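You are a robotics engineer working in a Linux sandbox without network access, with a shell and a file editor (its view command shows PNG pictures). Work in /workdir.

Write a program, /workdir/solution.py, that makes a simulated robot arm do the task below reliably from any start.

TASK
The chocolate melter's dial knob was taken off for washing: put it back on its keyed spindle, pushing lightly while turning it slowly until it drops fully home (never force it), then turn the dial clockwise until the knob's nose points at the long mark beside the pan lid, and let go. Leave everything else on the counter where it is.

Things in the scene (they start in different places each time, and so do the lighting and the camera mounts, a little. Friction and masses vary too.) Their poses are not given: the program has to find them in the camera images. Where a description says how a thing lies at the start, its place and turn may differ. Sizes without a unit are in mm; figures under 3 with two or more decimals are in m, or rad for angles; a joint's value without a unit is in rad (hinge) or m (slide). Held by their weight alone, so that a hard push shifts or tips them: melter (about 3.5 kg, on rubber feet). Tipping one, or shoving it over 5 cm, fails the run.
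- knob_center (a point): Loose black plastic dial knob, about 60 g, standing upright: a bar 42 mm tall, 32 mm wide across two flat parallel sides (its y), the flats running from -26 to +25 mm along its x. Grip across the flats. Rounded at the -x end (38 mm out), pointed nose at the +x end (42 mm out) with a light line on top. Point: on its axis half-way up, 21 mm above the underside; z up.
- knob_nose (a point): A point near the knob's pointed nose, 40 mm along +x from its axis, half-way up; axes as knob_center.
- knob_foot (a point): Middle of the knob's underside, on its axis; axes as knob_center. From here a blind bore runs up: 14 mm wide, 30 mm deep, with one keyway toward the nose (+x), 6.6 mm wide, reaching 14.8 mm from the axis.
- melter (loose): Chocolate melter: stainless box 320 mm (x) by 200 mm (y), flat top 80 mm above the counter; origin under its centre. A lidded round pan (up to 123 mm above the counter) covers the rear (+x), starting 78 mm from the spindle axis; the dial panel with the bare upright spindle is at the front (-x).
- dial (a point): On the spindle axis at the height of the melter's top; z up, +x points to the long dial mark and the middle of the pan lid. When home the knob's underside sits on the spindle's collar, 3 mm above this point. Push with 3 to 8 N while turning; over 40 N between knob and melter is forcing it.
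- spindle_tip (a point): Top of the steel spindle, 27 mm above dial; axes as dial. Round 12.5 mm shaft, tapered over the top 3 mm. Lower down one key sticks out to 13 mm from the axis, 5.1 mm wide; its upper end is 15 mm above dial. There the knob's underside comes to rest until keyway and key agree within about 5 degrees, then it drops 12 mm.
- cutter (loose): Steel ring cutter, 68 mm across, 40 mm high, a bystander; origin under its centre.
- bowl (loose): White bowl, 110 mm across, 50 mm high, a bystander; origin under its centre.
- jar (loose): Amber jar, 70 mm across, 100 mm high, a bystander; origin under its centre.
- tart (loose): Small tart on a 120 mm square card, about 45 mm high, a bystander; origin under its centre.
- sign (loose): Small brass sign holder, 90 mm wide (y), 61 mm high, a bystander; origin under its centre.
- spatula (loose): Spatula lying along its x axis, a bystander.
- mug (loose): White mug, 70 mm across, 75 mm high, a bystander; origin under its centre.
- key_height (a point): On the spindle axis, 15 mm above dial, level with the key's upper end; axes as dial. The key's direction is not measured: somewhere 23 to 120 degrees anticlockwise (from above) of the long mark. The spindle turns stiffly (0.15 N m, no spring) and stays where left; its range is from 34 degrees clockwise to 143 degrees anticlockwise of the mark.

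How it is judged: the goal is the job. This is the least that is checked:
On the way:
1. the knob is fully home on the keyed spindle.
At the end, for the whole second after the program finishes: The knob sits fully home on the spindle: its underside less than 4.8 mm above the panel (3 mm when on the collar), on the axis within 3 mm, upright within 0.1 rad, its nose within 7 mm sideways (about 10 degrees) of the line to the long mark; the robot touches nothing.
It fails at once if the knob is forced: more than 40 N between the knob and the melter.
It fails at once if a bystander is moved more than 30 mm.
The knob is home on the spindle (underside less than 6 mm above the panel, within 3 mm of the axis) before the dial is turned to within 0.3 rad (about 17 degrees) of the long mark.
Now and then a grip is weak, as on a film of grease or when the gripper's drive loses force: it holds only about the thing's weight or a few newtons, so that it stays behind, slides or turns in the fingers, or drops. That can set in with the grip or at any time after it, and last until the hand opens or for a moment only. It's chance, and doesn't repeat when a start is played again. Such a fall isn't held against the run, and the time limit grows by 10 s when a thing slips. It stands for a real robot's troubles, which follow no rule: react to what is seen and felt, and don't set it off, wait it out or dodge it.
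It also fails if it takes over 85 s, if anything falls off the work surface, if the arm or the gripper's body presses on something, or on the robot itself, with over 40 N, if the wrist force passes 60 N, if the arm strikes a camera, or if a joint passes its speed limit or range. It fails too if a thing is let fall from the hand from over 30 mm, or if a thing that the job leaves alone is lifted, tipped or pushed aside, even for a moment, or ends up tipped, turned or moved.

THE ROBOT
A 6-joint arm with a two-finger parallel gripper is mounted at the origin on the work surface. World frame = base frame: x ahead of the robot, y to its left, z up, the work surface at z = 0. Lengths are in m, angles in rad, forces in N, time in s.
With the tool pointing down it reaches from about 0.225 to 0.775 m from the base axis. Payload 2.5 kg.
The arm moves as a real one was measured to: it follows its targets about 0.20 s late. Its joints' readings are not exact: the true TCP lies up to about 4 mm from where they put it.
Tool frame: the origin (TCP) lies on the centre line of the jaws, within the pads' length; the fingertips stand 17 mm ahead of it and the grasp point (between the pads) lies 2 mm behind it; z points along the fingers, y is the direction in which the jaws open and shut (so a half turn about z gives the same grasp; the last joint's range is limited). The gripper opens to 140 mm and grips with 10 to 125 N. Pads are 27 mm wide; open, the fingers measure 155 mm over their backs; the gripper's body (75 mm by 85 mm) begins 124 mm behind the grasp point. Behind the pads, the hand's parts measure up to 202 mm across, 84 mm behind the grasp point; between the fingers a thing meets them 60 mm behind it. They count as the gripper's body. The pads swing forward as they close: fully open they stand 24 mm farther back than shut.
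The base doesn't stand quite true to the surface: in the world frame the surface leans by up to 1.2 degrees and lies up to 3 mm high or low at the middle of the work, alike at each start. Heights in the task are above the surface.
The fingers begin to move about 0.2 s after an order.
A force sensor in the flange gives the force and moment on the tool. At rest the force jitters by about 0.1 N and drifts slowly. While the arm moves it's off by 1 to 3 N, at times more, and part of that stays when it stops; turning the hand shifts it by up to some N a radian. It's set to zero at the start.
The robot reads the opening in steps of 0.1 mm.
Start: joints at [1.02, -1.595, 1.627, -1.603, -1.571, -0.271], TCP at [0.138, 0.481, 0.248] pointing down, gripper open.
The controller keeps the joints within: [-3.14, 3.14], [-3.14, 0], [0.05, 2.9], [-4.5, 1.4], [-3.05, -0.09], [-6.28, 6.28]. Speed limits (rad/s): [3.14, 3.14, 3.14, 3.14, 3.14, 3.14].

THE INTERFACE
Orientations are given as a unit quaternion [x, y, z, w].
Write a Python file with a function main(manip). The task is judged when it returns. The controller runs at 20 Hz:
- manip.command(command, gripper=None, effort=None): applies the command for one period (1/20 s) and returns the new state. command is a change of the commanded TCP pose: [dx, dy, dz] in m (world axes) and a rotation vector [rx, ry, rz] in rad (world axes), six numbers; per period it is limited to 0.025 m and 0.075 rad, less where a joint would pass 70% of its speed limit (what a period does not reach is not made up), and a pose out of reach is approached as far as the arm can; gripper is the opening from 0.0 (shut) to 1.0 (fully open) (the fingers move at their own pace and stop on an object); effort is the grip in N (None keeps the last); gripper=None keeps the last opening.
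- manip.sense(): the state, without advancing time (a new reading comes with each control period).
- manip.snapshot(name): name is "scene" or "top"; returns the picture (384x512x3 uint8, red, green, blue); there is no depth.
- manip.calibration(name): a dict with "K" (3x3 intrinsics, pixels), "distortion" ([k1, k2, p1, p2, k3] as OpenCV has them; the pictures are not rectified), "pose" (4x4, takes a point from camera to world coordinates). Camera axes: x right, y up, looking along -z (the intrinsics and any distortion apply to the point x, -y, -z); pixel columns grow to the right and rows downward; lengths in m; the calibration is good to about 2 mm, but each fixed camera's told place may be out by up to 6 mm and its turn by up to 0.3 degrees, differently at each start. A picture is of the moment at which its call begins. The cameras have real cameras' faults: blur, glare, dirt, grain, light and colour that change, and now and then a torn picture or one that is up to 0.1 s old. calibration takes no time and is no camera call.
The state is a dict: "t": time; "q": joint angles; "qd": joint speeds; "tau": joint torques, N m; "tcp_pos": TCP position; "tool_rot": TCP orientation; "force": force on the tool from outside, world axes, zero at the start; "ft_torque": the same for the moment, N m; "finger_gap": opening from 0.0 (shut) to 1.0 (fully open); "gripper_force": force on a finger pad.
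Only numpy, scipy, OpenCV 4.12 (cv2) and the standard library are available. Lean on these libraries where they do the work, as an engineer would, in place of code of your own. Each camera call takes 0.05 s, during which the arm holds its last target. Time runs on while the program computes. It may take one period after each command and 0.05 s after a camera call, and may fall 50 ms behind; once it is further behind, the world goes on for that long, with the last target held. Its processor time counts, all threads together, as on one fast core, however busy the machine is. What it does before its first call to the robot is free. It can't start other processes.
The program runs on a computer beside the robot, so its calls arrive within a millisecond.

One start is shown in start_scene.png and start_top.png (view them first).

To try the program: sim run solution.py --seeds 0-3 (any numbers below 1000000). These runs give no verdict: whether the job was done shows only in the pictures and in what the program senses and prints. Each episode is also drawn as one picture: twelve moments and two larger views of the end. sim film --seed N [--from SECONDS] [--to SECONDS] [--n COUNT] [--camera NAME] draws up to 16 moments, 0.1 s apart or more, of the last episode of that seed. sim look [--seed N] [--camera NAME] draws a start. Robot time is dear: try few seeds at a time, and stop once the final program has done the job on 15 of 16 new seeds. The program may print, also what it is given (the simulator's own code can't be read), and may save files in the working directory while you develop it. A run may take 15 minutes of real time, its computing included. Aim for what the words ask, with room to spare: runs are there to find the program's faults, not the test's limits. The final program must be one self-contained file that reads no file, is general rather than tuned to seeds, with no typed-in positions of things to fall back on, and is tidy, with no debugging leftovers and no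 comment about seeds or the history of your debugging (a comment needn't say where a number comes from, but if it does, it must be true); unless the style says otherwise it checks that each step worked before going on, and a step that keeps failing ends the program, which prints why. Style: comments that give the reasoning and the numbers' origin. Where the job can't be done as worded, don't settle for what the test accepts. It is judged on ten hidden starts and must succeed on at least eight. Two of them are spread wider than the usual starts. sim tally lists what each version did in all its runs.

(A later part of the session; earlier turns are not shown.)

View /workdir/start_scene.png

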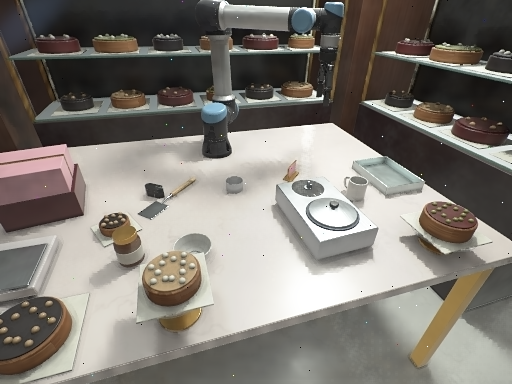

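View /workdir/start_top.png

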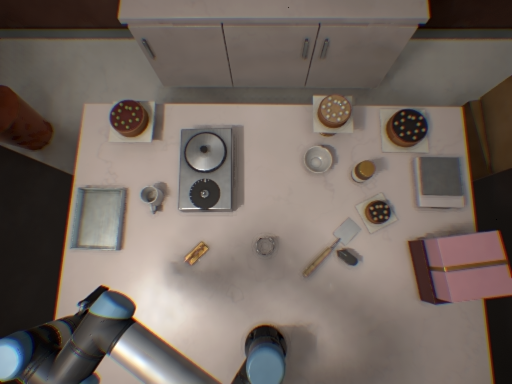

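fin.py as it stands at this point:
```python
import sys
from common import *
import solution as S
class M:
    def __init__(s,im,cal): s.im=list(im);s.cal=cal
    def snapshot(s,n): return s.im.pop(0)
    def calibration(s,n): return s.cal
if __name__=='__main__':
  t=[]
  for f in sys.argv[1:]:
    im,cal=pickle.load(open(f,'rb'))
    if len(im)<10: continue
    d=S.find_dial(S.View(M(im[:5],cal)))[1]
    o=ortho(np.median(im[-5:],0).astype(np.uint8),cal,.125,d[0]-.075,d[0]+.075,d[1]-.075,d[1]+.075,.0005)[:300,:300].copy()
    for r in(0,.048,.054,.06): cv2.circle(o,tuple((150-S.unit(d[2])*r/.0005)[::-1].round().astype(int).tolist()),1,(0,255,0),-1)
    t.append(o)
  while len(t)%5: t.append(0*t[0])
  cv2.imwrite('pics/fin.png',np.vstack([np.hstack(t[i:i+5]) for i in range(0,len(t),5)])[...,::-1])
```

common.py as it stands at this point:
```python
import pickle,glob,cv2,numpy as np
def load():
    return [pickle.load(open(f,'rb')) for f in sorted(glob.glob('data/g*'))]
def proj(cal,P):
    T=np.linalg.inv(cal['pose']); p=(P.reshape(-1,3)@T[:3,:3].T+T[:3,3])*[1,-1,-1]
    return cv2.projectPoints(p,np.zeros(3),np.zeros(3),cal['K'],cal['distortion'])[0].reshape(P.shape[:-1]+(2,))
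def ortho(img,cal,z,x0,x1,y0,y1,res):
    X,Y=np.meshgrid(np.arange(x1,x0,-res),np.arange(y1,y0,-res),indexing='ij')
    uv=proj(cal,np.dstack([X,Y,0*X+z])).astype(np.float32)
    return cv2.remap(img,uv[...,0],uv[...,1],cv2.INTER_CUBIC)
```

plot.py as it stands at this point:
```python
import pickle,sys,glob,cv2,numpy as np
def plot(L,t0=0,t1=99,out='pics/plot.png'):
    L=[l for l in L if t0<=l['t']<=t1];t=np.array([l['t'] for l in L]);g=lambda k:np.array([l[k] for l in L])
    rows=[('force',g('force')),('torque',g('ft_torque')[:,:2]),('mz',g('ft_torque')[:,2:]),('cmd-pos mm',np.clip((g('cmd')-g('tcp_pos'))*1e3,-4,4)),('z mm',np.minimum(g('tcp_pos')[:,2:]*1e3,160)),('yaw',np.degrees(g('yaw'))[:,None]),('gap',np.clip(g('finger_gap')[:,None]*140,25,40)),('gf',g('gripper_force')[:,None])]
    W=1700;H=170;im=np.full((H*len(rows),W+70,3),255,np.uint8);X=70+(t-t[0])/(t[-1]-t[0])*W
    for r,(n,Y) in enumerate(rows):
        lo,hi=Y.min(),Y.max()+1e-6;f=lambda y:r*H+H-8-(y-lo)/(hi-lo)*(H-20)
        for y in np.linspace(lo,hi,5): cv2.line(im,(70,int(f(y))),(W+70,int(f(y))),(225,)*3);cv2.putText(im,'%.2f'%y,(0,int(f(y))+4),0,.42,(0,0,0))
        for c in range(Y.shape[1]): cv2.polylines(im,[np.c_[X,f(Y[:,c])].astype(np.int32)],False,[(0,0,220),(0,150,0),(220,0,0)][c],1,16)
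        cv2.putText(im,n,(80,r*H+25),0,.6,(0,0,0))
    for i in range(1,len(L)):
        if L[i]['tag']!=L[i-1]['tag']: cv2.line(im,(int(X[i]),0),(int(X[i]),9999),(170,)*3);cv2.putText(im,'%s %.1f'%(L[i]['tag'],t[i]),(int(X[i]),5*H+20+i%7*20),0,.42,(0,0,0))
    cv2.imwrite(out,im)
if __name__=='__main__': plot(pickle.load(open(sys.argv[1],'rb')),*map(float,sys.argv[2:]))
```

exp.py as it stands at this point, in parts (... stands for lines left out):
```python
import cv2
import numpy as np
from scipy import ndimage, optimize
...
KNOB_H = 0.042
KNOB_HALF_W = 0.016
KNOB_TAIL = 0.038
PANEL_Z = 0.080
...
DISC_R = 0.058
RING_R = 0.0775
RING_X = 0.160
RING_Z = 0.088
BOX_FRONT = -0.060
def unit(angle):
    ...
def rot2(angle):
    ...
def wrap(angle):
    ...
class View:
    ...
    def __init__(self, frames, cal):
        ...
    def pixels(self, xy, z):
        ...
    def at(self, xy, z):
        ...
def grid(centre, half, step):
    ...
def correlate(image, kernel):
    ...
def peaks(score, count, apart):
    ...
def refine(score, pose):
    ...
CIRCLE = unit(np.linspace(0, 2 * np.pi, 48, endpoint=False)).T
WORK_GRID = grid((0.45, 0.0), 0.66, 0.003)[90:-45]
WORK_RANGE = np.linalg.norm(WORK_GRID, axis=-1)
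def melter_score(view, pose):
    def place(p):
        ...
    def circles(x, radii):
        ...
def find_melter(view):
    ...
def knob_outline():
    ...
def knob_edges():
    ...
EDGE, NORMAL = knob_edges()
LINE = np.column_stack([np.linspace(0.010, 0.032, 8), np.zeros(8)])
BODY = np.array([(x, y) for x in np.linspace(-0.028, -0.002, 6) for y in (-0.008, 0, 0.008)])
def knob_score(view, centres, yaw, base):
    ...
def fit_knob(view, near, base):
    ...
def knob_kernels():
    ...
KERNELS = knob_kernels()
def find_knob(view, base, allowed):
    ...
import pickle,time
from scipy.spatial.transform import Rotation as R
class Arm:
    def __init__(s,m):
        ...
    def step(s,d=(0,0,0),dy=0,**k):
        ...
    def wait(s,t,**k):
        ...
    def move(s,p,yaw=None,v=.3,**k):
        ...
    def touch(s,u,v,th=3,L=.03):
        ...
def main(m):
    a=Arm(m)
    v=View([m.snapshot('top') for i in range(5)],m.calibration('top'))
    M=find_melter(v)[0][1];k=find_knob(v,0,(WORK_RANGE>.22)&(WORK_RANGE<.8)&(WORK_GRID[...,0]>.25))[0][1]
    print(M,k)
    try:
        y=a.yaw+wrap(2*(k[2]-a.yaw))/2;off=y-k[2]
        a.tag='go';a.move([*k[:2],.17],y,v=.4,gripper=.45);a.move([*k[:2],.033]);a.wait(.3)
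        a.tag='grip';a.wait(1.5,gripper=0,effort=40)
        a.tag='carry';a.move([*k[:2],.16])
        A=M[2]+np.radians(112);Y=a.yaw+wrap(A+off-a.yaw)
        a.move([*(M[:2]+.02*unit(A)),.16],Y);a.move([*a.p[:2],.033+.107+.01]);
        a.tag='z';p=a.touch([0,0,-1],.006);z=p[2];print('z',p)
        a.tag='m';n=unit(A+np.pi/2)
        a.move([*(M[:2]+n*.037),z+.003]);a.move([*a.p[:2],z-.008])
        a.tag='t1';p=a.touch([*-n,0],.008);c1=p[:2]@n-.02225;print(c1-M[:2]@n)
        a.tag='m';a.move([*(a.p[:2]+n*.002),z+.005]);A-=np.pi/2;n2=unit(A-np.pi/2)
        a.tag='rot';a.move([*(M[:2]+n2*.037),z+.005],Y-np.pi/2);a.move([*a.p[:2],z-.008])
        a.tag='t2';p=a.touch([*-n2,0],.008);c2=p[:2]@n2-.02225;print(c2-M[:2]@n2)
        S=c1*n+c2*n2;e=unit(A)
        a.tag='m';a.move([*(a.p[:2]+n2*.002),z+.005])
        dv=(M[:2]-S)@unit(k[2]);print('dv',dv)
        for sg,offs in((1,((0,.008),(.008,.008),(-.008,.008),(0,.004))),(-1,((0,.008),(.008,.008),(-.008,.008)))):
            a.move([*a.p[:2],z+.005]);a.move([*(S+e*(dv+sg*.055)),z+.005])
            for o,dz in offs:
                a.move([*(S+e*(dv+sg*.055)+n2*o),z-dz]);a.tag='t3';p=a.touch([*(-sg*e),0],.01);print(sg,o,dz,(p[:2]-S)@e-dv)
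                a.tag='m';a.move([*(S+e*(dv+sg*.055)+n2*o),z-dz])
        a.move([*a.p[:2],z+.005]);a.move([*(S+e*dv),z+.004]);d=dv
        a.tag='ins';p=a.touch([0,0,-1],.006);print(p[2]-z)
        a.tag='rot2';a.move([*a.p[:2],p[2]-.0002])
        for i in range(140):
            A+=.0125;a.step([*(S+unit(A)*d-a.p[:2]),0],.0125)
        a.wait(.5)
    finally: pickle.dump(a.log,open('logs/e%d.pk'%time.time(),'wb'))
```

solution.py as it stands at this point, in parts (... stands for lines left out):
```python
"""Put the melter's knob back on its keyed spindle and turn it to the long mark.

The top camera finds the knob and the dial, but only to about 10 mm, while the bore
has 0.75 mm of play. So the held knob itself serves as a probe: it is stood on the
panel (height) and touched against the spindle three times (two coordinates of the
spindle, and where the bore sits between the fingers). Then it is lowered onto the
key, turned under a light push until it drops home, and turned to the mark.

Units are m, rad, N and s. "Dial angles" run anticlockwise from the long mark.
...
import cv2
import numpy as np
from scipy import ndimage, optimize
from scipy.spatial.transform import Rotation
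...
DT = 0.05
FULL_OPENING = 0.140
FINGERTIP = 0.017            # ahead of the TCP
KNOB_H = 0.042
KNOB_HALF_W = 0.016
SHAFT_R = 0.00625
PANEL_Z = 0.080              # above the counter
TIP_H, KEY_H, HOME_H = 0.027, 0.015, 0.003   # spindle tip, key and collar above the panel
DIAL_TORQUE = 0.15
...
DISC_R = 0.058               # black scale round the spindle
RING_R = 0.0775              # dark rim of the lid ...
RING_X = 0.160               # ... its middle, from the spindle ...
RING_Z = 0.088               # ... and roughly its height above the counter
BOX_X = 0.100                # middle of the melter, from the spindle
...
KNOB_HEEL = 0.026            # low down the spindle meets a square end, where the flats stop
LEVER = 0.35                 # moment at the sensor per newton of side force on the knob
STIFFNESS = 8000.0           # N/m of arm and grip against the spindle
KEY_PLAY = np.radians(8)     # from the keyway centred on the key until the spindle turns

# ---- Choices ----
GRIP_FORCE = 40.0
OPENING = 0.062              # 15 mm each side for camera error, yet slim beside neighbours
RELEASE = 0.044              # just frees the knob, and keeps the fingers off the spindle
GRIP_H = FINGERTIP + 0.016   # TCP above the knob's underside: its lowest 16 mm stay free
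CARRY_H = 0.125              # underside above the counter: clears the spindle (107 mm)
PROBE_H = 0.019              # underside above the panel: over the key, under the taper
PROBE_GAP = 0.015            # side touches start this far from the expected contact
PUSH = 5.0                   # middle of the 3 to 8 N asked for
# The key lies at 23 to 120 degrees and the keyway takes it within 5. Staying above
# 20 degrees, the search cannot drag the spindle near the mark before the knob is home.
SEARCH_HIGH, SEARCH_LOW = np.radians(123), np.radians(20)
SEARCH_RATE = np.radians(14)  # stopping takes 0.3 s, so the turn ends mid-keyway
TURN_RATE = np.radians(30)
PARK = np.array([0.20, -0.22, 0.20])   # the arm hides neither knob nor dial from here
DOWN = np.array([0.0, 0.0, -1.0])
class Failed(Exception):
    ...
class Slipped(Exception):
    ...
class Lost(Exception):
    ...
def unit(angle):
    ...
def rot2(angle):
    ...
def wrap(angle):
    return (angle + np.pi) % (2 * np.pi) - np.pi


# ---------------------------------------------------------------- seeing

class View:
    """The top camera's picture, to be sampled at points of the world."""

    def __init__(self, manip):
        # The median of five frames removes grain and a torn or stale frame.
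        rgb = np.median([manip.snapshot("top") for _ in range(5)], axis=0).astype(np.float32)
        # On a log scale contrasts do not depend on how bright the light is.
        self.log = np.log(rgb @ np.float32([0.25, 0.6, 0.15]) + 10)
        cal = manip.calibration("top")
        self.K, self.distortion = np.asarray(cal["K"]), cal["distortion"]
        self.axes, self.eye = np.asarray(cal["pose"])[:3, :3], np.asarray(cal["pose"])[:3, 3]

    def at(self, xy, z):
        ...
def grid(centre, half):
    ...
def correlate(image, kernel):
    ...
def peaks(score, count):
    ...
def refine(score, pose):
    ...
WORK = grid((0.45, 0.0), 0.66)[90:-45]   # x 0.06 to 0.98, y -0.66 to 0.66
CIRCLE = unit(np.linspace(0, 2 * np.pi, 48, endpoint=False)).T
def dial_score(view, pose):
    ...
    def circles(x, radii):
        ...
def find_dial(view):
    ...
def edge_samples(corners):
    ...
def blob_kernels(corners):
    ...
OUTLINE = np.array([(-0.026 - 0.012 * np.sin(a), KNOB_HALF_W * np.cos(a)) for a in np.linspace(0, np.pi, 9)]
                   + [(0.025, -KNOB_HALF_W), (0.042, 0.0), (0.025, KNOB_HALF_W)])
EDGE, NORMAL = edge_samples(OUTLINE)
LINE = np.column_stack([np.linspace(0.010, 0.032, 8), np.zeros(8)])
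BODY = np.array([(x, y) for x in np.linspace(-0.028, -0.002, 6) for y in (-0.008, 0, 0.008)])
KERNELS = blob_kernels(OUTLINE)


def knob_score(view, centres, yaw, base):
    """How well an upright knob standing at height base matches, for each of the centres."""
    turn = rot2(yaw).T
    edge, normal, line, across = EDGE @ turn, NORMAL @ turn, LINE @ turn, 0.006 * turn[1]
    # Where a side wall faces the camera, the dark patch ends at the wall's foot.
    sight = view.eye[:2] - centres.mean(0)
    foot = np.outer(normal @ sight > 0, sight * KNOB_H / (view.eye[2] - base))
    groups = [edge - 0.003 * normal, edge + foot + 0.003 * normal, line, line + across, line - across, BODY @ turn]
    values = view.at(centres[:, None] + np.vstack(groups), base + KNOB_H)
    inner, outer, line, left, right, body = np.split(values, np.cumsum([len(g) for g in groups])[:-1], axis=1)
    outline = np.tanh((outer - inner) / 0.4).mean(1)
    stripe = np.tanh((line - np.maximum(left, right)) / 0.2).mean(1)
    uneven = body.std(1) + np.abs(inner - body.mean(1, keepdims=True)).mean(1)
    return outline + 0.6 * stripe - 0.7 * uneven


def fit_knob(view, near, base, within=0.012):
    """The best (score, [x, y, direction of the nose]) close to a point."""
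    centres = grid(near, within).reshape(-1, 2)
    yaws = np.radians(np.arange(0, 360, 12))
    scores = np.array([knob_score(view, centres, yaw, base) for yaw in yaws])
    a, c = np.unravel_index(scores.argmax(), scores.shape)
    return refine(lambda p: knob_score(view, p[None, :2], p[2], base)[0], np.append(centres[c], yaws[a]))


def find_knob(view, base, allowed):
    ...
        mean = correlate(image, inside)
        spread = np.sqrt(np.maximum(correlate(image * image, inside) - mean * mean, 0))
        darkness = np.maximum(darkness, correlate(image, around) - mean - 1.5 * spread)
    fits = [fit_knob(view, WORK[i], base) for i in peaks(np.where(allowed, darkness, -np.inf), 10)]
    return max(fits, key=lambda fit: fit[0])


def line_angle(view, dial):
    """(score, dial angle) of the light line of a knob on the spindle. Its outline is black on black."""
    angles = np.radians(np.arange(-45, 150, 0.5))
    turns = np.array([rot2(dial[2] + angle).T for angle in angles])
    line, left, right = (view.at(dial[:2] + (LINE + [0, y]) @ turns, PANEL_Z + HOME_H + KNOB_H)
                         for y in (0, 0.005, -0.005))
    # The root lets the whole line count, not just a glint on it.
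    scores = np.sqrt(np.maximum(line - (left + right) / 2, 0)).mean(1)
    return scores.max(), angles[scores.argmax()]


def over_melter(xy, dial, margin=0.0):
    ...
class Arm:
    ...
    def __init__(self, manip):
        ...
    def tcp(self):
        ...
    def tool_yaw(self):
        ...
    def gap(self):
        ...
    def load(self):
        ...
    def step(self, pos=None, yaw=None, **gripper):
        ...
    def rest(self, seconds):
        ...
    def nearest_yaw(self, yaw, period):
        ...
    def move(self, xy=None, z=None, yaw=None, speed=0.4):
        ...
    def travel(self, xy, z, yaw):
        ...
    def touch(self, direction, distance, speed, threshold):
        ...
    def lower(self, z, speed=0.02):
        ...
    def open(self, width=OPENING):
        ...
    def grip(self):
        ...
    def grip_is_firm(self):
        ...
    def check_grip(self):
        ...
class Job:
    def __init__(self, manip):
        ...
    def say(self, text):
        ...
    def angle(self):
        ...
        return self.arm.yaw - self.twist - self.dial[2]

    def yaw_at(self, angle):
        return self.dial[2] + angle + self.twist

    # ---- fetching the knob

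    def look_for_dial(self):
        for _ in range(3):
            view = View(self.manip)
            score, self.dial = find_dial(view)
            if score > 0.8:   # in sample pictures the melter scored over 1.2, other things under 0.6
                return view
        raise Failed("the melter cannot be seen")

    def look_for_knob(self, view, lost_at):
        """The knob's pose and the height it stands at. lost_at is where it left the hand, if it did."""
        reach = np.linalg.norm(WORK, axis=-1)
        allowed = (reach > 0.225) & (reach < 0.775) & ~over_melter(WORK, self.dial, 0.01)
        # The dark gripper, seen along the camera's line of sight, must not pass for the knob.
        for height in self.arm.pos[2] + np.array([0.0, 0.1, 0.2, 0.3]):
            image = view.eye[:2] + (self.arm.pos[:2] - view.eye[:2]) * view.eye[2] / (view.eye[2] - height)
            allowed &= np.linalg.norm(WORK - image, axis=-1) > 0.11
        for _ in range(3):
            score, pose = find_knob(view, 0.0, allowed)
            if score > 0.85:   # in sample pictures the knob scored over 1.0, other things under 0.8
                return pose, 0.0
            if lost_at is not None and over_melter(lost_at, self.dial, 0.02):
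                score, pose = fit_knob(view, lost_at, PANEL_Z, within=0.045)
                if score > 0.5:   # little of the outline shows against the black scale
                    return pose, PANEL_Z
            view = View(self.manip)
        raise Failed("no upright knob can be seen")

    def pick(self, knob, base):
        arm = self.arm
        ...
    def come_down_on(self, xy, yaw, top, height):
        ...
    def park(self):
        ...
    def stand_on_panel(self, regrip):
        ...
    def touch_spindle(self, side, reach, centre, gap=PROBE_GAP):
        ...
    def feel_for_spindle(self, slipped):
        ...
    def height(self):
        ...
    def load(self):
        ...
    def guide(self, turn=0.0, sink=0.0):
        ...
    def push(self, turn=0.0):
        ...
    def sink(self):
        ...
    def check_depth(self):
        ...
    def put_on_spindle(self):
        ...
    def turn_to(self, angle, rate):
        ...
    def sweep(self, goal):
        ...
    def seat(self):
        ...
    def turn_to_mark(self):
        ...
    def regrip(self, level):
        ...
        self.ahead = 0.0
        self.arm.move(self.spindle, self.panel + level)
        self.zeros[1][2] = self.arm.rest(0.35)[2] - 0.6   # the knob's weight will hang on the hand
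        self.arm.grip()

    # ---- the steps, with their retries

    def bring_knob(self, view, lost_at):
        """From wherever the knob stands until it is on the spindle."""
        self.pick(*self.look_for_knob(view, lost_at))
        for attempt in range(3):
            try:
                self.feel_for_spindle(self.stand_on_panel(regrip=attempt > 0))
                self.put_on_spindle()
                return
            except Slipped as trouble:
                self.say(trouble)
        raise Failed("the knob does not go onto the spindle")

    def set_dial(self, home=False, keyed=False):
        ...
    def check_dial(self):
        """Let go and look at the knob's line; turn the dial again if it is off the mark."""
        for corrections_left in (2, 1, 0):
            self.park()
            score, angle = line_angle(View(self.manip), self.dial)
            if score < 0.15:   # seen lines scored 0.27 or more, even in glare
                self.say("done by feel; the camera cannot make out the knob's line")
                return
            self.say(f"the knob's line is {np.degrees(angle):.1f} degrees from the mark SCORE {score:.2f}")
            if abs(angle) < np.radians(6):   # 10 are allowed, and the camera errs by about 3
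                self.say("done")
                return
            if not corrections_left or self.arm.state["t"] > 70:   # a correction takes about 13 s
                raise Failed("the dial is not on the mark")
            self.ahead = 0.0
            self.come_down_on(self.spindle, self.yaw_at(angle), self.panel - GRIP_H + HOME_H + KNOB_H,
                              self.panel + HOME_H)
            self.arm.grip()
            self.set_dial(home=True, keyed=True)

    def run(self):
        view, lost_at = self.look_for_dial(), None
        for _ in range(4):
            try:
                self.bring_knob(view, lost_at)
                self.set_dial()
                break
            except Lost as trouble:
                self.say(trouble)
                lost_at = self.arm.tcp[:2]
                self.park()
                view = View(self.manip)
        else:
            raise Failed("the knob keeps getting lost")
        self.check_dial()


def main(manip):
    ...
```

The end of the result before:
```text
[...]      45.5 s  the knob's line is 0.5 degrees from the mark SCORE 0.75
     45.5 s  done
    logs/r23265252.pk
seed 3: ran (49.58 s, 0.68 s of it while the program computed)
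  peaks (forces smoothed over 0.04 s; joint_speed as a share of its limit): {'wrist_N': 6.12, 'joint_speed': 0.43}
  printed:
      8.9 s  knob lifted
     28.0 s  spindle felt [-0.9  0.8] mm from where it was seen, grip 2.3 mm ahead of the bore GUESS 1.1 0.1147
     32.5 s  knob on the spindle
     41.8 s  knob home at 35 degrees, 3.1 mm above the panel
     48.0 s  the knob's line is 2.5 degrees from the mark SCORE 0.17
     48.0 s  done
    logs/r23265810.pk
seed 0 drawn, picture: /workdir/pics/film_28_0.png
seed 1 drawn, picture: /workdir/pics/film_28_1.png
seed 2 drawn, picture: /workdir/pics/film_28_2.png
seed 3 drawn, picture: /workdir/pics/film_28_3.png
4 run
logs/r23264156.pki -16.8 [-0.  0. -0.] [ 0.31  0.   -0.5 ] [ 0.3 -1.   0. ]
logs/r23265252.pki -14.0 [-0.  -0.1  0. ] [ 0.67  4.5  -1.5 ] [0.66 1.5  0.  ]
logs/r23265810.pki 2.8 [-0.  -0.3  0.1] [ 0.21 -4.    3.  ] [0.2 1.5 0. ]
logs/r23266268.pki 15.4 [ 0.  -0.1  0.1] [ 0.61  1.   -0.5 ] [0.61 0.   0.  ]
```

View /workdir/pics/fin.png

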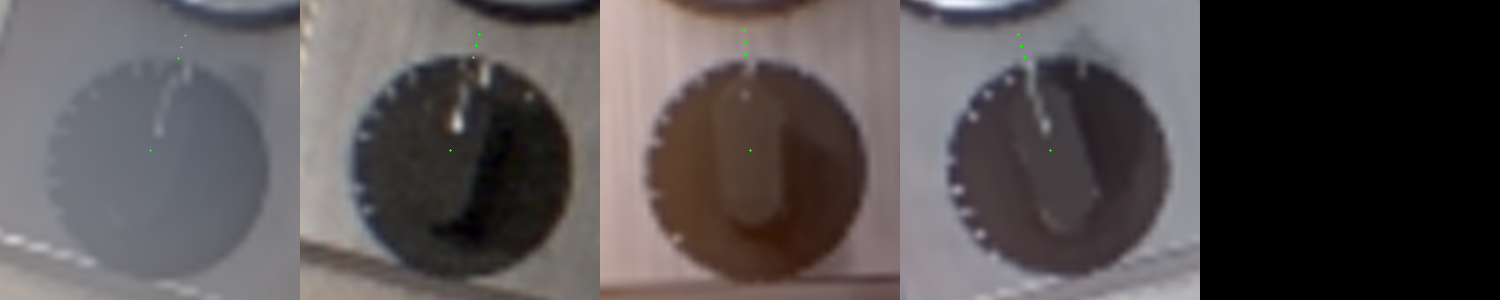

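```bash
cd /workdir; cat > tv2.py <<'E'
from fin import *
import re
src=open('solution.py').read().replace("0.6 * stripe","SW * stripe");G={'SW':0};exec(src,G)
D=load();K=pickle.load(open('knobs.pk','rb'))
for i,d in enumerate(D):
    v=G['View'](M(d['img']['top'],d['cal']['top']));dial=S.find_dial(v)[1]
    G['SW']=.6;k=G['fit_knob'](v,np.array(K[i]),0)[1];G['SW']=0
    f=lambda p:G['knob_score'](v,p[None,:2],p[2],0)[0]
    a=S.refine(f,k);b=max(S.refine(f,k+[*(o*S.unit(k[2])),np.pi])[0] for o in(0,.004))
    r=np.linalg.norm(S.WORK,axis=-1);al=(r>.225)&(r<.775)&~S.over_melter(S.WORK,dial,.01)&(np.linalg.norm(S.WORK-k[:2],axis=-1)>.05)
    for h in .248+np.array([0,.1,.2,.3]):
        al&=np.linalg.norm(S.WORK-(v.eye[:2]+(np.array([.138,.481])-v.eye[:2])*v.eye[2]/(v.eye[2]-h)),axis=-1)>.11
    o=G['find_knob'](v,0,al);G['SW']=.6;o2=G['find_knob'](v,0,al)
    vs=G['View'](M(d['img']['scene'],d['cal']['scene']))
    # scene: best of each direction near the top fit
    c=S.grid(k[:2],.018).reshape(-1,2)
    sc=[max(G['knob_score'](vs,c,k[2]+fl+da,0).max() for da in(-.05,0,.05)) for fl in(0,np.pi)]
    print(i,'knob %.2f flip %.2f other %.2f'%(a[0],b,o[0]),o[1][:2].round(2),'w/stripe %.2f'%o2[0],o2[1][:2].round(2),'scene',np.round(sc,2))
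E
python3 tv2.py
```

```text
0 knob 0.83 flip 0.74 other 0.60 [0.37 0.38] w/stripe 0.75 [0.37 0.38] scene [0.95 0.63]
1 knob 0.74 flip 0.66 other 0.49 [0.16 0.53] w/stripe 0.61 [ 0.5  -0.45] scene [0.85 0.63]
2 knob 0.82 flip 0.74 other 0.67 [0.13 0.51] w/stripe 0.63 [0.13 0.51] scene [1.45 0.66]
3 knob 0.58 flip 0.49 other 0.52 [ 0.19 -0.57] w/stripe 0.51 [ 0.43 -0.41] scene [1.38 0.72]
4 knob 0.84 flip 0.81 other 0.64 [0.37 0.56] w/stripe 0.70 [0.35 0.34] scene [1.   0.59]
5 knob 0.68 flip 0.59 other 0.50 [ 0.63 -0.18] w/stripe 0.54 [ 0.35 -0.53] scene [0.9  0.61]
6 knob 0.78 flip 0.76 other 0.57 [0.4  0.34] w/stripe 0.79 [ 0.44 -0.41] scene [1.25 0.64]
7 knob 0.75 flip 0.68 other 0.51 [ 0.64 -0.11] w/stripe 0.72 [ 0.46 -0.43] scene [1.39 0.79]
8 knob 0.81 flip 0.74 other 0.61 [ 0.35 -0.54] w/stripe 0.71 [0.35 0.34] scene [0.71 0.75]
9 knob 0.84 flip 0.69 other 0.60 [ 0.36 -0.55] w/stripe 0.59 [ 0.36 -0.55] scene [1.35 0.71]
10 knob 0.80 flip 0.64 other 0.62 [0.52 0.56] w/stripe 0.60 [0.36 0.32] scene [1.37 0.84]
11 knob 0.81 flip 0.61 other 0.55 [ 0.19 -0.59] w/stripe 0.53 [ 0.36 -0.54] scene [1.3  0.81]
12 knob 0.80 flip 0.71 other 0.61 [ 0.35 -0.55] w/stripe 0.66 [0.41 0.28] scene [1.33 0.53]
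13 knob 0.85 flip 0.79 other 0.54 [ 0.19 -0.58] w/stripe 0.54 [0.16 0.52] scene [0.47 0.38]
14 knob 0.85 flip 0.78 other 0.54 [ 0.19 -0.59] w/stripe 0.58 [ 0.35 -0.55] scene [1.15 0.61]
15 knob 0.82 flip 0.75 other 0.58 [0.14 0.51] w/stripe 0.77 [0.06 0.49] scene [1.3  0.73]
16 knob 0.81 flip 0.72 other 0.58 [0.17 0.53] w/stripe 0.67 [ 0.37 -0.55] scene [1.29 0.61]
17 knob 0.86 flip 0.78 other 0.55 [ 0.36 -0.55] w/stripe 0.55 [ 0.36 -0.54] scene [1.22 0.9 ]
```

```bash
cd /workdir; python3 - <<'E'
s=open('solution.py').read()
def rep(a,b):
    global s
    assert s.count(a)==1,a
    s=s.replace(a,b)
def between(a,b,new):
    global s
    i=s.index(a);j=s.index(b,i);s=s[:i]+new+s[j:]
rep('''"""The top camera's picture, to be sampled at points of the world."""

    def __init__(self, manip):''','''"""A camera's picture, to be sampled at points of the world."""

    def __init__(self, manip, name):''')
rep('snapshot("top")','snapshot(name)');rep('calibration("top")','calibration(name)')
between("def fit_knob","def line_angle",'''def fit_knob(top, scene, near, base):
    """The best (score, [x, y, direction of the nose]) close to a point.

    The top view gives the pose. The knob's line is thinner than a pixel and can vanish in
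    one view, so the scene view has a vote on whether this is the knob and which end is its nose.
    """
    centres = grid(near, 0.012).reshape(-1, 2)
    yaws = np.radians(np.arange(0, 360, 12))
    scores = np.array([knob_score(top, centres, yaw, base) for yaw in yaws])
    a, c = np.unravel_index(scores.argmax(), scores.shape)
    fits = []
    for yaw in (yaws[a], yaws[a] + np.pi):
        score, pose = refine(lambda p: knob_score(top, p[None, :2], p[2], base)[0], np.append(centres[c], yaw))
        nearby = grid(pose[:2], 0.018).reshape(-1, 2)   # the two cameras' errors add up
        fits.append((score + 0.5 * knob_score(scene, nearby, pose[2], base).max(), pose))
    return max(fits, key=lambda fit: fit[0])


def find_knob(top, scene, base, allowed):
    """Fit the knob to the ten most knob-like dark patches in the allowed part of WORK."""
    image = top.at(WORK, base + KNOB_H)
    darkness = np.full(image.shape, -np.inf)
    for inside, around in KERNELS:
        mean = correlate(image, inside)
        spread = np.sqrt(np.maximum(correlate(image * image, inside) - mean * mean, 0))
        darkness = np.maximum(darkness, correlate(image, around) - mean - 1.5 * spread)
    fits = [fit_knob(top, scene, WORK[i], base) for i in peaks(np.where(allowed, darkness, -np.inf), 10)]
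    return max(fits, key=lambda fit: fit[0])


''')
between("    def look_for_dial","    def pick",'''    def look_for_dial(self):
        for _ in range(3):
            score, self.dial = find_dial(View(self.manip, "top"))
            if score > 0.8:   # in sample pictures the melter scored over 1.2, other things under 0.6
                return
        raise Failed("the melter cannot be seen")

    def look_for_knob(self, lost_at):
        """The knob's pose and the height it stands at. lost_at is where it left the hand, if it did."""
        reach = np.linalg.norm(WORK, axis=-1)
        allowed = (reach > 0.225) & (reach < 0.775) & ~over_melter(WORK, self.dial, 0.01)
        for _ in range(3):
            top, scene = View(self.manip, "top"), View(self.manip, "scene")
            # The dark gripper, seen along the camera's line of sight, must not pass for the knob.
            for height in self.arm.pos[2] + np.array([0.0, 0.1, 0.2, 0.3]):
                image = top.eye[:2] + (self.arm.pos[:2] - top.eye[:2]) * top.eye[2] / (top.eye[2] - height)
                allowed &= np.linalg.norm(WORK - image, axis=-1) > 0.11
            score, pose = find_knob(top, scene, 0.0, allowed)
            print("KNOB", score, pose, lost_at)
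            if score > 1.1:
                return pose, 0.0
        raise Failed("no upright knob can be seen")

''')
rep("bring_knob(self, view, lost_at)","bring_knob(self, lost_at)");rep("look_for_knob(view, lost_at))","look_for_knob(lost_at))");rep("self.bring_knob(view, lost_at)","self.bring_knob(lost_at)")
rep("        view, lost_at = self.look_for_dial(), None\n","        self.look_for_dial()\n        lost_at = None\n")
rep("                self.park()\n                view = View(self.manip)\n","                self.park()\n")
rep("line_angle(View(self.manip),",'line_angle(View(self.manip, "top"),')
rep("OPENING = 0.062              # 15 mm","OPENING = 0.068              # 18 mm");rep("PROBE_GAP = 0.015","PROBE_GAP = 0.018")
rep("only to about 10 mm","only to within 15 mm")
open('solution.py','w').write(s)
h=open('harness.txt').read().replace("s.imgs.append(i)","s.imgs.append((n,i))").replace("m.calibration('top'))","{c:m.calibration(c) for c in('top','scene')})")
open('harness.txt','w').write(h)
E
cat > tv3.py <<'E'
from fin import *
import time
D=load();K=pickle.load(open('knobs.pk','rb'))
for i,d in enumerate(D):
    v,vs=[S.View(M(d['img'][n],d['cal'][n]),n) for n in('top','scene')];dial=S.find_dial(v)[1]
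    r=np.linalg.norm(S.WORK,axis=-1);al=(r>.225)&(r<.775)&~S.over_melter(S.WORK,dial,.01)
    for h in .248+np.array([0,.1,.2,.3]):
        al&=np.linalg.norm(S.WORK-(v.eye[:2]+(np.array([.138,.481])-v.eye[:2])*v.eye[2]/(v.eye[2]-h)),axis=-1)>.11
    t=time.time();k=S.find_knob(v,vs,0,al);t=time.time()-t
    o=S.find_knob(v,vs,0,al&(np.linalg.norm(S.WORK-K[i],axis=-1)>.05))
    print(i,'%.2f'%k[0],k[1].round(3),'%.3f'%np.linalg.norm(k[1][:2]-K[i]),'other %.2f'%o[0],o[1].round(2),'%.2f'%t)
E
python3 tv3.py
cat > mk.sh <<'E'
# mk.sh name condition : drop the knob once when the condition first holds
cat solution.py harness.txt > $1.py
cat >> $1.py <<F
def FAULT(s,job,names,c,g,e):
    a=job.arm;t=a.state['t']
    if 't' not in s.mem and a.held_gap and ($2):
        s.mem['t']=t;print('INJECT',t,a.tcp.round(3),names[0]);return c,.26,e
    if 't' in s.mem and not s.mem.get('d') and t>s.mem['t']+.3:
        s.mem['d']=1;return c,0.,e
    return c,g,e
F
E
mv logs/* old
sh mk.sh fB "names[0]=='stand_on_panel' and a.tcp[1]>-0.13"; sim run fB.py --seeds 4-5
sh mk.sh fC "names[0]=='stand_on_panel' and a.tcp[2]<0.15 and a.pos[2]<.15"; sim run fC.py --seeds 6
sh mk.sh fD "names[0]=='touch_spindle' and job.angle>2"; sim run fD.py --seeds 7
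```

```text
0 1.84 [ 0.463 -0.287  1.572] 0.003 other 0.65 [0.37 0.38 5.96] 0.55
1 1.61 [ 0.455 -0.204  0.343] 0.004 other 0.77 [ 0.5  -0.45  2.92] 0.59
2 2.08 [ 0.526 -0.148  5.894] 0.002 other 0.66 [ 0.35 -0.54  3.2 ] 0.55
3 1.66 [ 0.412 -0.289  3.541] 0.004 other 0.65 [ 0.43 -0.41  6.08] 0.54
4 1.78 [ 0.494 -0.325  4.673] 0.003 other 0.78 [ 0.36 -0.54  3.32] 0.56
5 1.67 [ 0.414 -0.274  4.633] 0.002 other 0.76 [ 0.35 -0.53  6.42] 0.58
6 1.55 [ 0.374 -0.314  5.536] 0.004 other 0.73 [0.39 0.35 5.67] 0.54
7 1.93 [ 0.526 -0.081  0.334] 0.001 other 1.02 [ 0.49 -0.45  4.57] 0.53
8 1.70 [ 0.414 -0.212  1.302] 0.002 other 0.91 [ 0.35 -0.56  3.48] 0.52
9 2.08 [ 0.628 -0.12   0.137] 0.001 other 0.77 [ 0.36 -0.55  3.22] 0.53
10 2.05 [ 0.538 -0.196  6.069] 0.001 other 0.74 [ 0.36 -0.55  6.55] 0.49
11 2.04 [ 0.536 -0.193  6.032] 0.006 other 0.70 [ 0.36 -0.54  3.29] 0.53
12 1.98 [ 0.387 -0.205  5.305] 0.003 other 0.75 [0.4  0.27 6.06] 0.53
13 1.45 [ 0.505 -0.202 -0.027] 0.005 other 0.65 [ 0.28 -0.55  3.29] 0.51
14 1.89 [ 0.592 -0.25   0.031] 0.002 other 0.81 [ 0.35 -0.55  0.28] 0.51
15 1.99 [ 0.525 -0.162  3.185] 0.003 other 0.82 [0.06 0.49 5.22] 0.52
16 2.00 [ 0.471 -0.216 -0.052] 0.004 other 0.85 [ 0.37 -0.55  5.91] 0.50
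17 1.87 [ 0.442 -0.365  3.882] 0.005 other 0.90 [0.38 0.33 6.  ] 0.52
seed 4: ran (62.31 s, 1.46 s of it while the program computed)
  peaks (forces smoothed over 0.04 s; joint_speed as a share of its limit): {'wrist_N': 7.58, 'joint_speed': 0.42}
  printed:
    KNOB 1.4486295729875565 [ 0.50529368 -0.20178404 -0.02981742] None
      9.5 s  knob lifted
    INJECT 10.275 [ 0.53  -0.125  0.158] stand_on_panel
     10.9 s  the knob left the fingers
    KNOB 1.8877235054969788 [ 0.54225942 -0.01783499  4.43912559] [0.58891849 0.06897113]
     22.0 s  knob lifted
     43.1 s  spindle felt [ 4.4 -1.6] mm from where it was seen, grip 0.6 mm ahead of the bore GUESS -0.3 0.1147
     47.2 s  knob on the spindle
     52.8 s  knob home at 85 degrees, 2.7 mm above the panel
     60.8 s  the knob's line is -2.0 degrees from the mark SCORE 0.62
     60.8 s  done
    logs/r23416023.pk
seed 5: ran (18.61 s, 2.81 s of it while the program computed)
  peaks (forces smoothed over 0.04 s; joint_speed as a share of its limit): {'wrist_N': 5.7, 'joint_speed': 0.58}
  printed:
    KNOB 1.9882033467292786 [ 0.38693853 -0.20462401  5.30329671] None
      9.3 s  knob lifted
    INJECT 10.3417 [ 0.44  -0.125  0.158] stand_on_panel
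     11.0 s  the knob left the fingers
    KNOB 0.758029967546463 [0.40457908 0.27331976 6.05273464] [ 0.52239442 -0.00103079]
    KNOB 0.7463630139827728 [0.40460662 0.27320688 6.05191038] [ 0.52239442 -0.00103079]
    KNOB 0.767767608165741 [0.404551   0.27326839 6.05225023] [ 0.52239442 -0.00103079]
     13.8 s  stopped: no upright knob can be seen
    logs/r23388425.pk
seed 4 drawn, picture: /workdir/pics/film_30_4.png
seed 5 drawn, picture: /workdir/pics/film_30_5.png
2 run
seed 6: ran (20.93 s, 2.68 s of it while the program computed)
  peaks (forces smoothed over 0.04 s; joint_speed as a share of its limit): {'wrist_N': 39.42, 'joint_speed': 0.39}
  printed:
    KNOB 1.7960264384746552 [ 0.58998191 -0.24873192 -0.0428468 ] None
      9.7 s  knob lifted
    INJECT 12.3333 [0.525 0.151 0.148] stand_on_panel
     13.0 s  the knob left the fingers
    KNOB 0.9004494994878769 [0.34459781 0.3547999  5.64479197] [0.52514716 0.15172654]
    KNOB 0.8774799108505249 [0.34178669 0.35698362 5.64234108] [0.52514716 0.15172654]
    KNOB 0.7317318767309189 [ 0.35737415 -0.54904688  3.38810964] [0.52514716 0.15172654]
     16.2 s  stopped: no upright knob can be seen
    logs/r23442720.pk
seed 6 drawn, picture: /workdir/pics/film_31_6.png
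1 run
seed 7: ran (31.04 s, 2.69 s of it while the program computed)
  peaks (forces smoothed over 0.04 s; joint_speed as a share of its limit): {'wrist_N': 5.32, 'joint_speed': 0.43}
  printed:
    KNOB 1.870048463344574 [ 0.44236382 -0.36471449  3.8826332 ] None
      9.9 s  knob lifted
    INJECT 22.5833 [0.556 0.08  0.147] touch_spindle
     23.2 s  the knob left the fingers
    KNOB 0.9713943004608154 [0.3779252  0.33431349 5.93706318] [0.55468043 0.08002399]
    KNOB 0.9662706553936005 [0.37791842 0.33436309 5.9357242 ] [0.55468043 0.08002399]
    KNOB 0.9616227746009827 [0.37753014 0.3341976  5.94557715] [0.55468043 0.08002399]
     26.3 s  stopped: no upright knob can be seen
    logs/r23477494.pk
seed 7 drawn, picture: /workdir/pics/film_32_7.png
1 run
```

```bash
cd /workdir; cat > drops.py <<'E'
import sys
from common import *
rows=[]
for f in sys.argv[1:]:
    im,cal=pickle.load(open(f,'rb'))
    rows.append(np.hstack([ortho(np.median([i for c,i in im if c==n][-5:],0).astype(np.uint8),cal[n],.11,.35,.75,-.25,.35,.0008) for n in('top','scene')]))
cv2.imwrite('pics/drops.png',np.vstack(rows)[...,::-1])
E
python3 drops.py logs/r23388425.pki logs/r23442720.pki logs/r23477494.pki; python3 plot.py logs/r23442720.pk 11 15
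```

View /workdir/pics/drops.png

View /workdir/pics/plot.png

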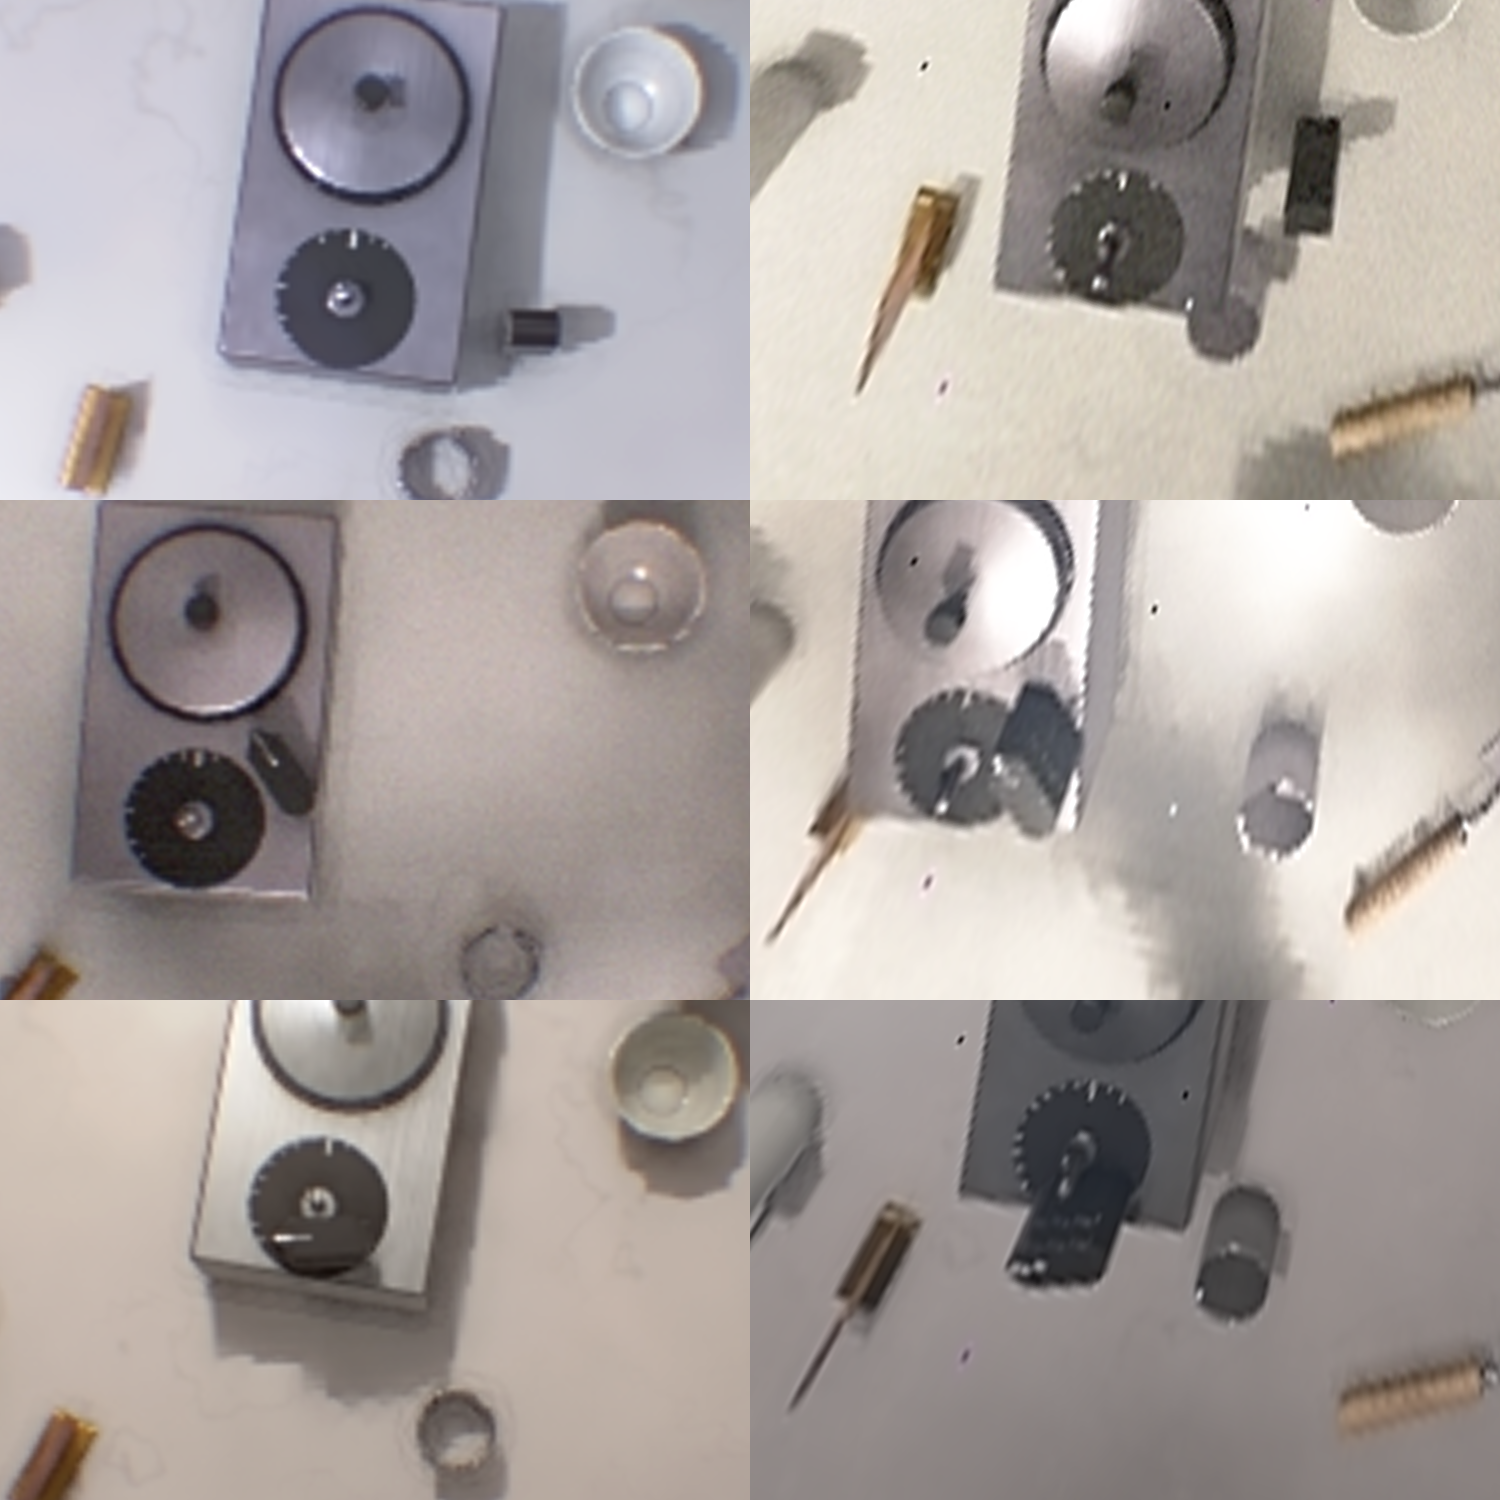

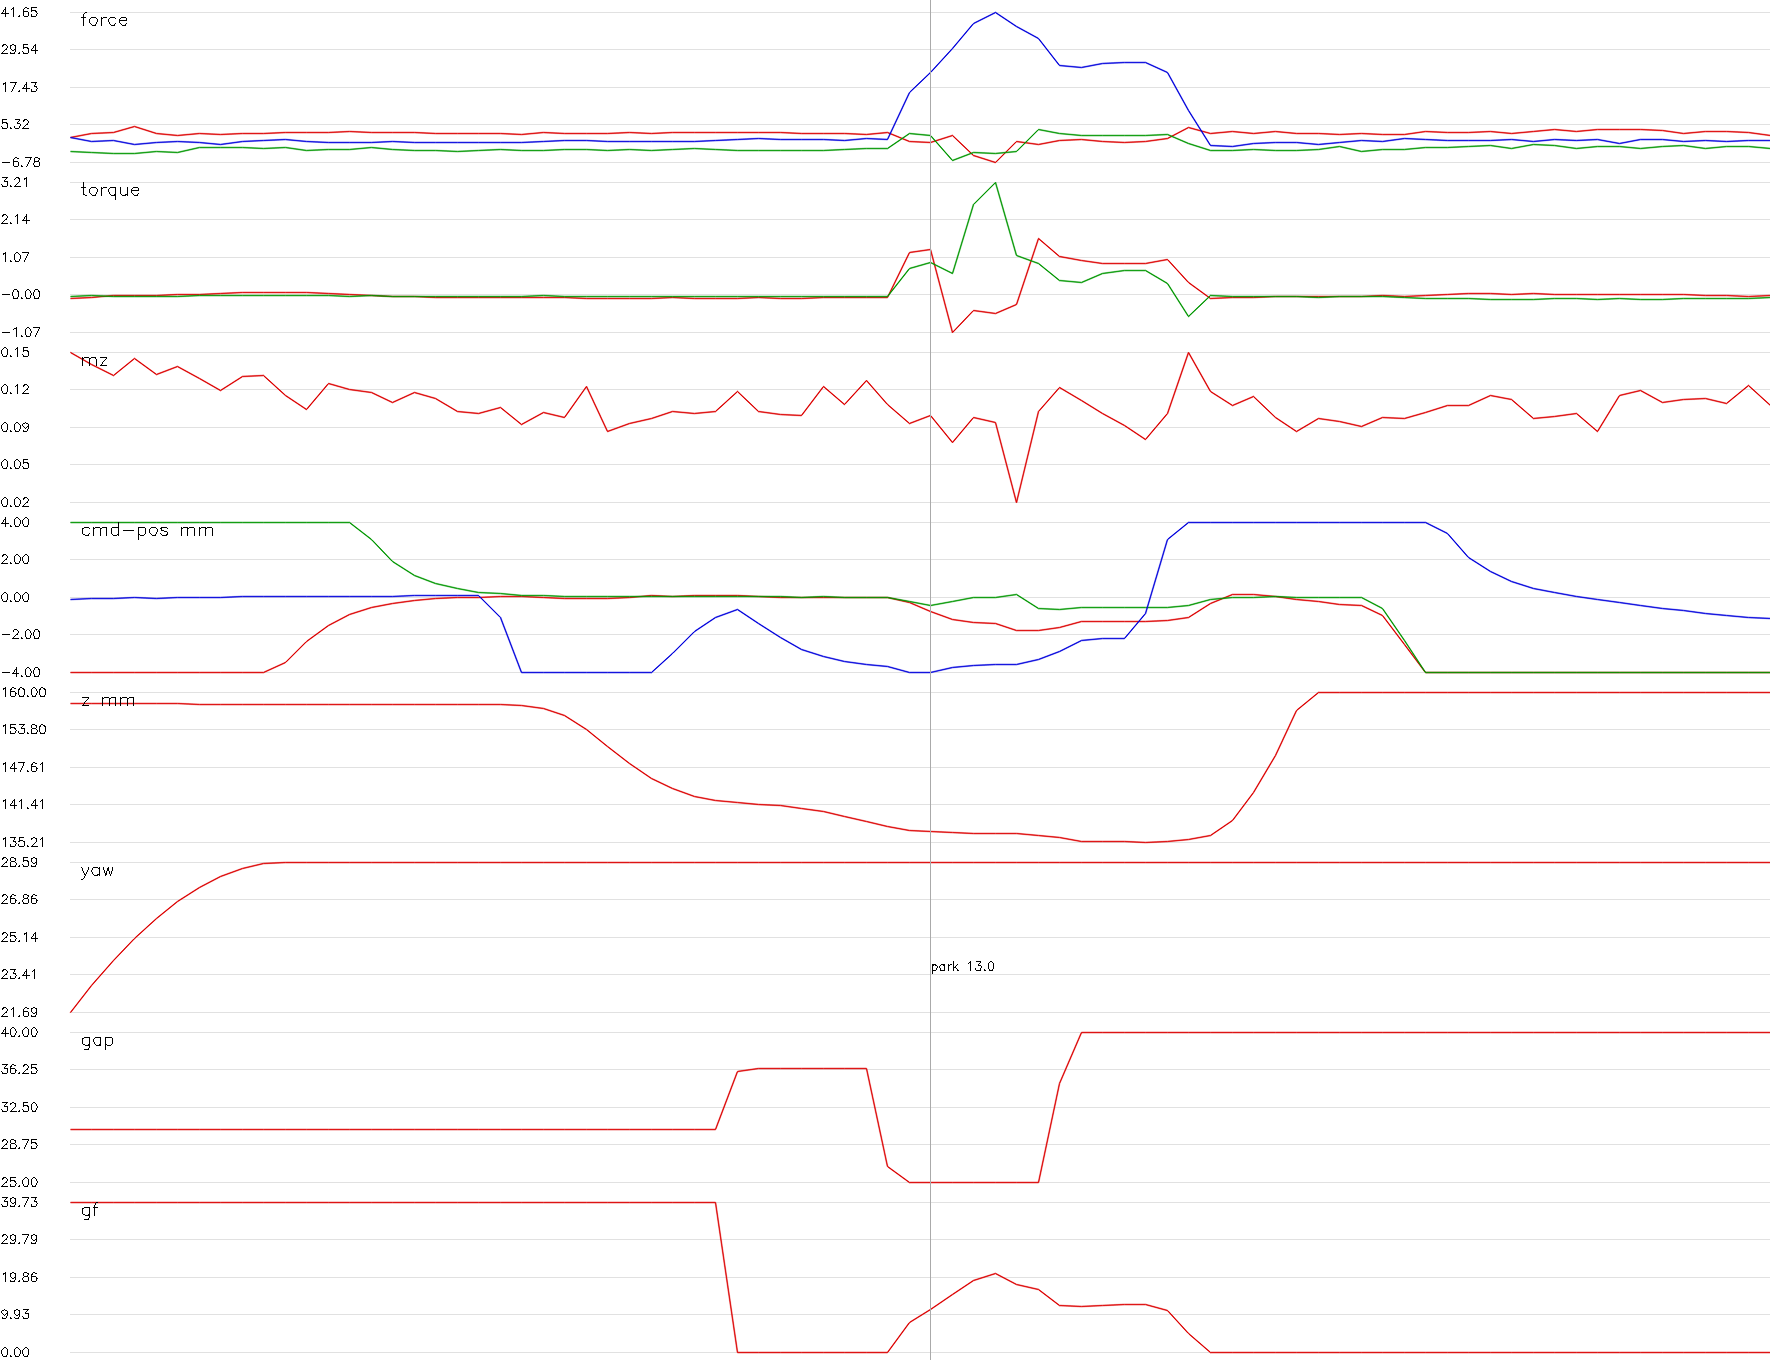

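```bash
cd /workdir; cat > tv4.py <<'E'
from fin import *
for f,lost in (('logs/r23388425.pki',[.522,0]),('logs/r23442720.pki',[.525,.152]),('logs/r23477494.pki',[.555,.08]),('logs/r23416023.pki',[.589,.069])):
    im,cal=pickle.load(open(f,'rb'))
    T=[i for c,i in im if c=='top'];C=[i for c,i in im if c=='scene']
    for name,a,b in(('before',T[:5],C[:5]),('after',T[-5:],C[-5:])):
        v,vs=S.View(M(a,cal['top']),'top'),S.View(M(b,cal['scene']),'scene')
        if name=='before': dial=S.find_dial(v)[1];print(f,dial.round(3))
        c=[p for p in S.grid(lost,.072)[::8,::8].reshape(-1,2) if S.over_melter(p,dial) and np.linalg.norm(p-lost)<.08]
        F=sorted([S.fit_knob(v,vs,p,.08) for p in c],key=lambda f:-f[0])
        print(name,len(c),[(round(float(s),2),p.round(3).tolist()) for s,p in F[:4]])
E
python3 tv4.py
```

```text
logs/r23388425.pki [ 0.516  0.075 -0.133]
before 26 [(0.64, [0.535, 0.059, 7.647]), (0.57, [0.533, 0.048, 0.723]), (0.4, [0.636, -0.031, 6.163]), (0.36, [0.55, -0.04, 6.199])]
after 26 [(0.57, [0.533, 0.048, 0.723]), (0.55, [0.535, 0.059, 7.629]), (0.37, [0.634, -0.029, 6.097]), (0.34, [0.525, 0.042, 3.603])]
logs/r23442720.pki [ 0.499  0.2   -0.077]
before 34 [(0.76, [0.528, 0.187, 1.442]), (0.76, [0.528, 0.187, 1.442]), (0.58, [0.522, 0.211, 5.447]), (0.55, [0.496, 0.161, 0.014])]
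after 34 [(1.67, [0.531, 0.124, 0.604]), (1.67, [0.531, 0.124, 6.887]), (1.66, [0.531, 0.124, 0.602]), (1.66, [0.531, 0.124, 0.603])]
logs/r23477494.pki [ 0.591  0.097 -0.163]
before 26 [(0.8, [0.604, 0.068, 0.672]), (0.8, [0.604, 0.068, 0.672]), (0.58, [0.615, 0.092, 4.616]), (0.58, [0.615, 0.092, 4.616])]
after 26 [(0.81, [0.604, 0.068, 0.669]), (0.81, [0.604, 0.068, 0.669]), (0.79, [0.553, 0.101, 1.35]), (0.79, [0.553, 0.102, 1.349])]
logs/r23416023.pki [ 0.576  0.137 -0.263]
before 29 [(0.66, [0.587, 0.104, 0.568]), (0.66, [0.587, 0.104, 0.571]), (0.62, [0.601, 0.126, 4.517]), (0.61, [0.598, 0.147, 5.18])]
after 29 [(0.58, [0.564, 0.099, 3.023]), (0.51, [0.653, 0.106, 4.638]), (0.51, [0.653, 0.106, 4.639]), (0.51, [0.653, 0.106, 4.64])]
```

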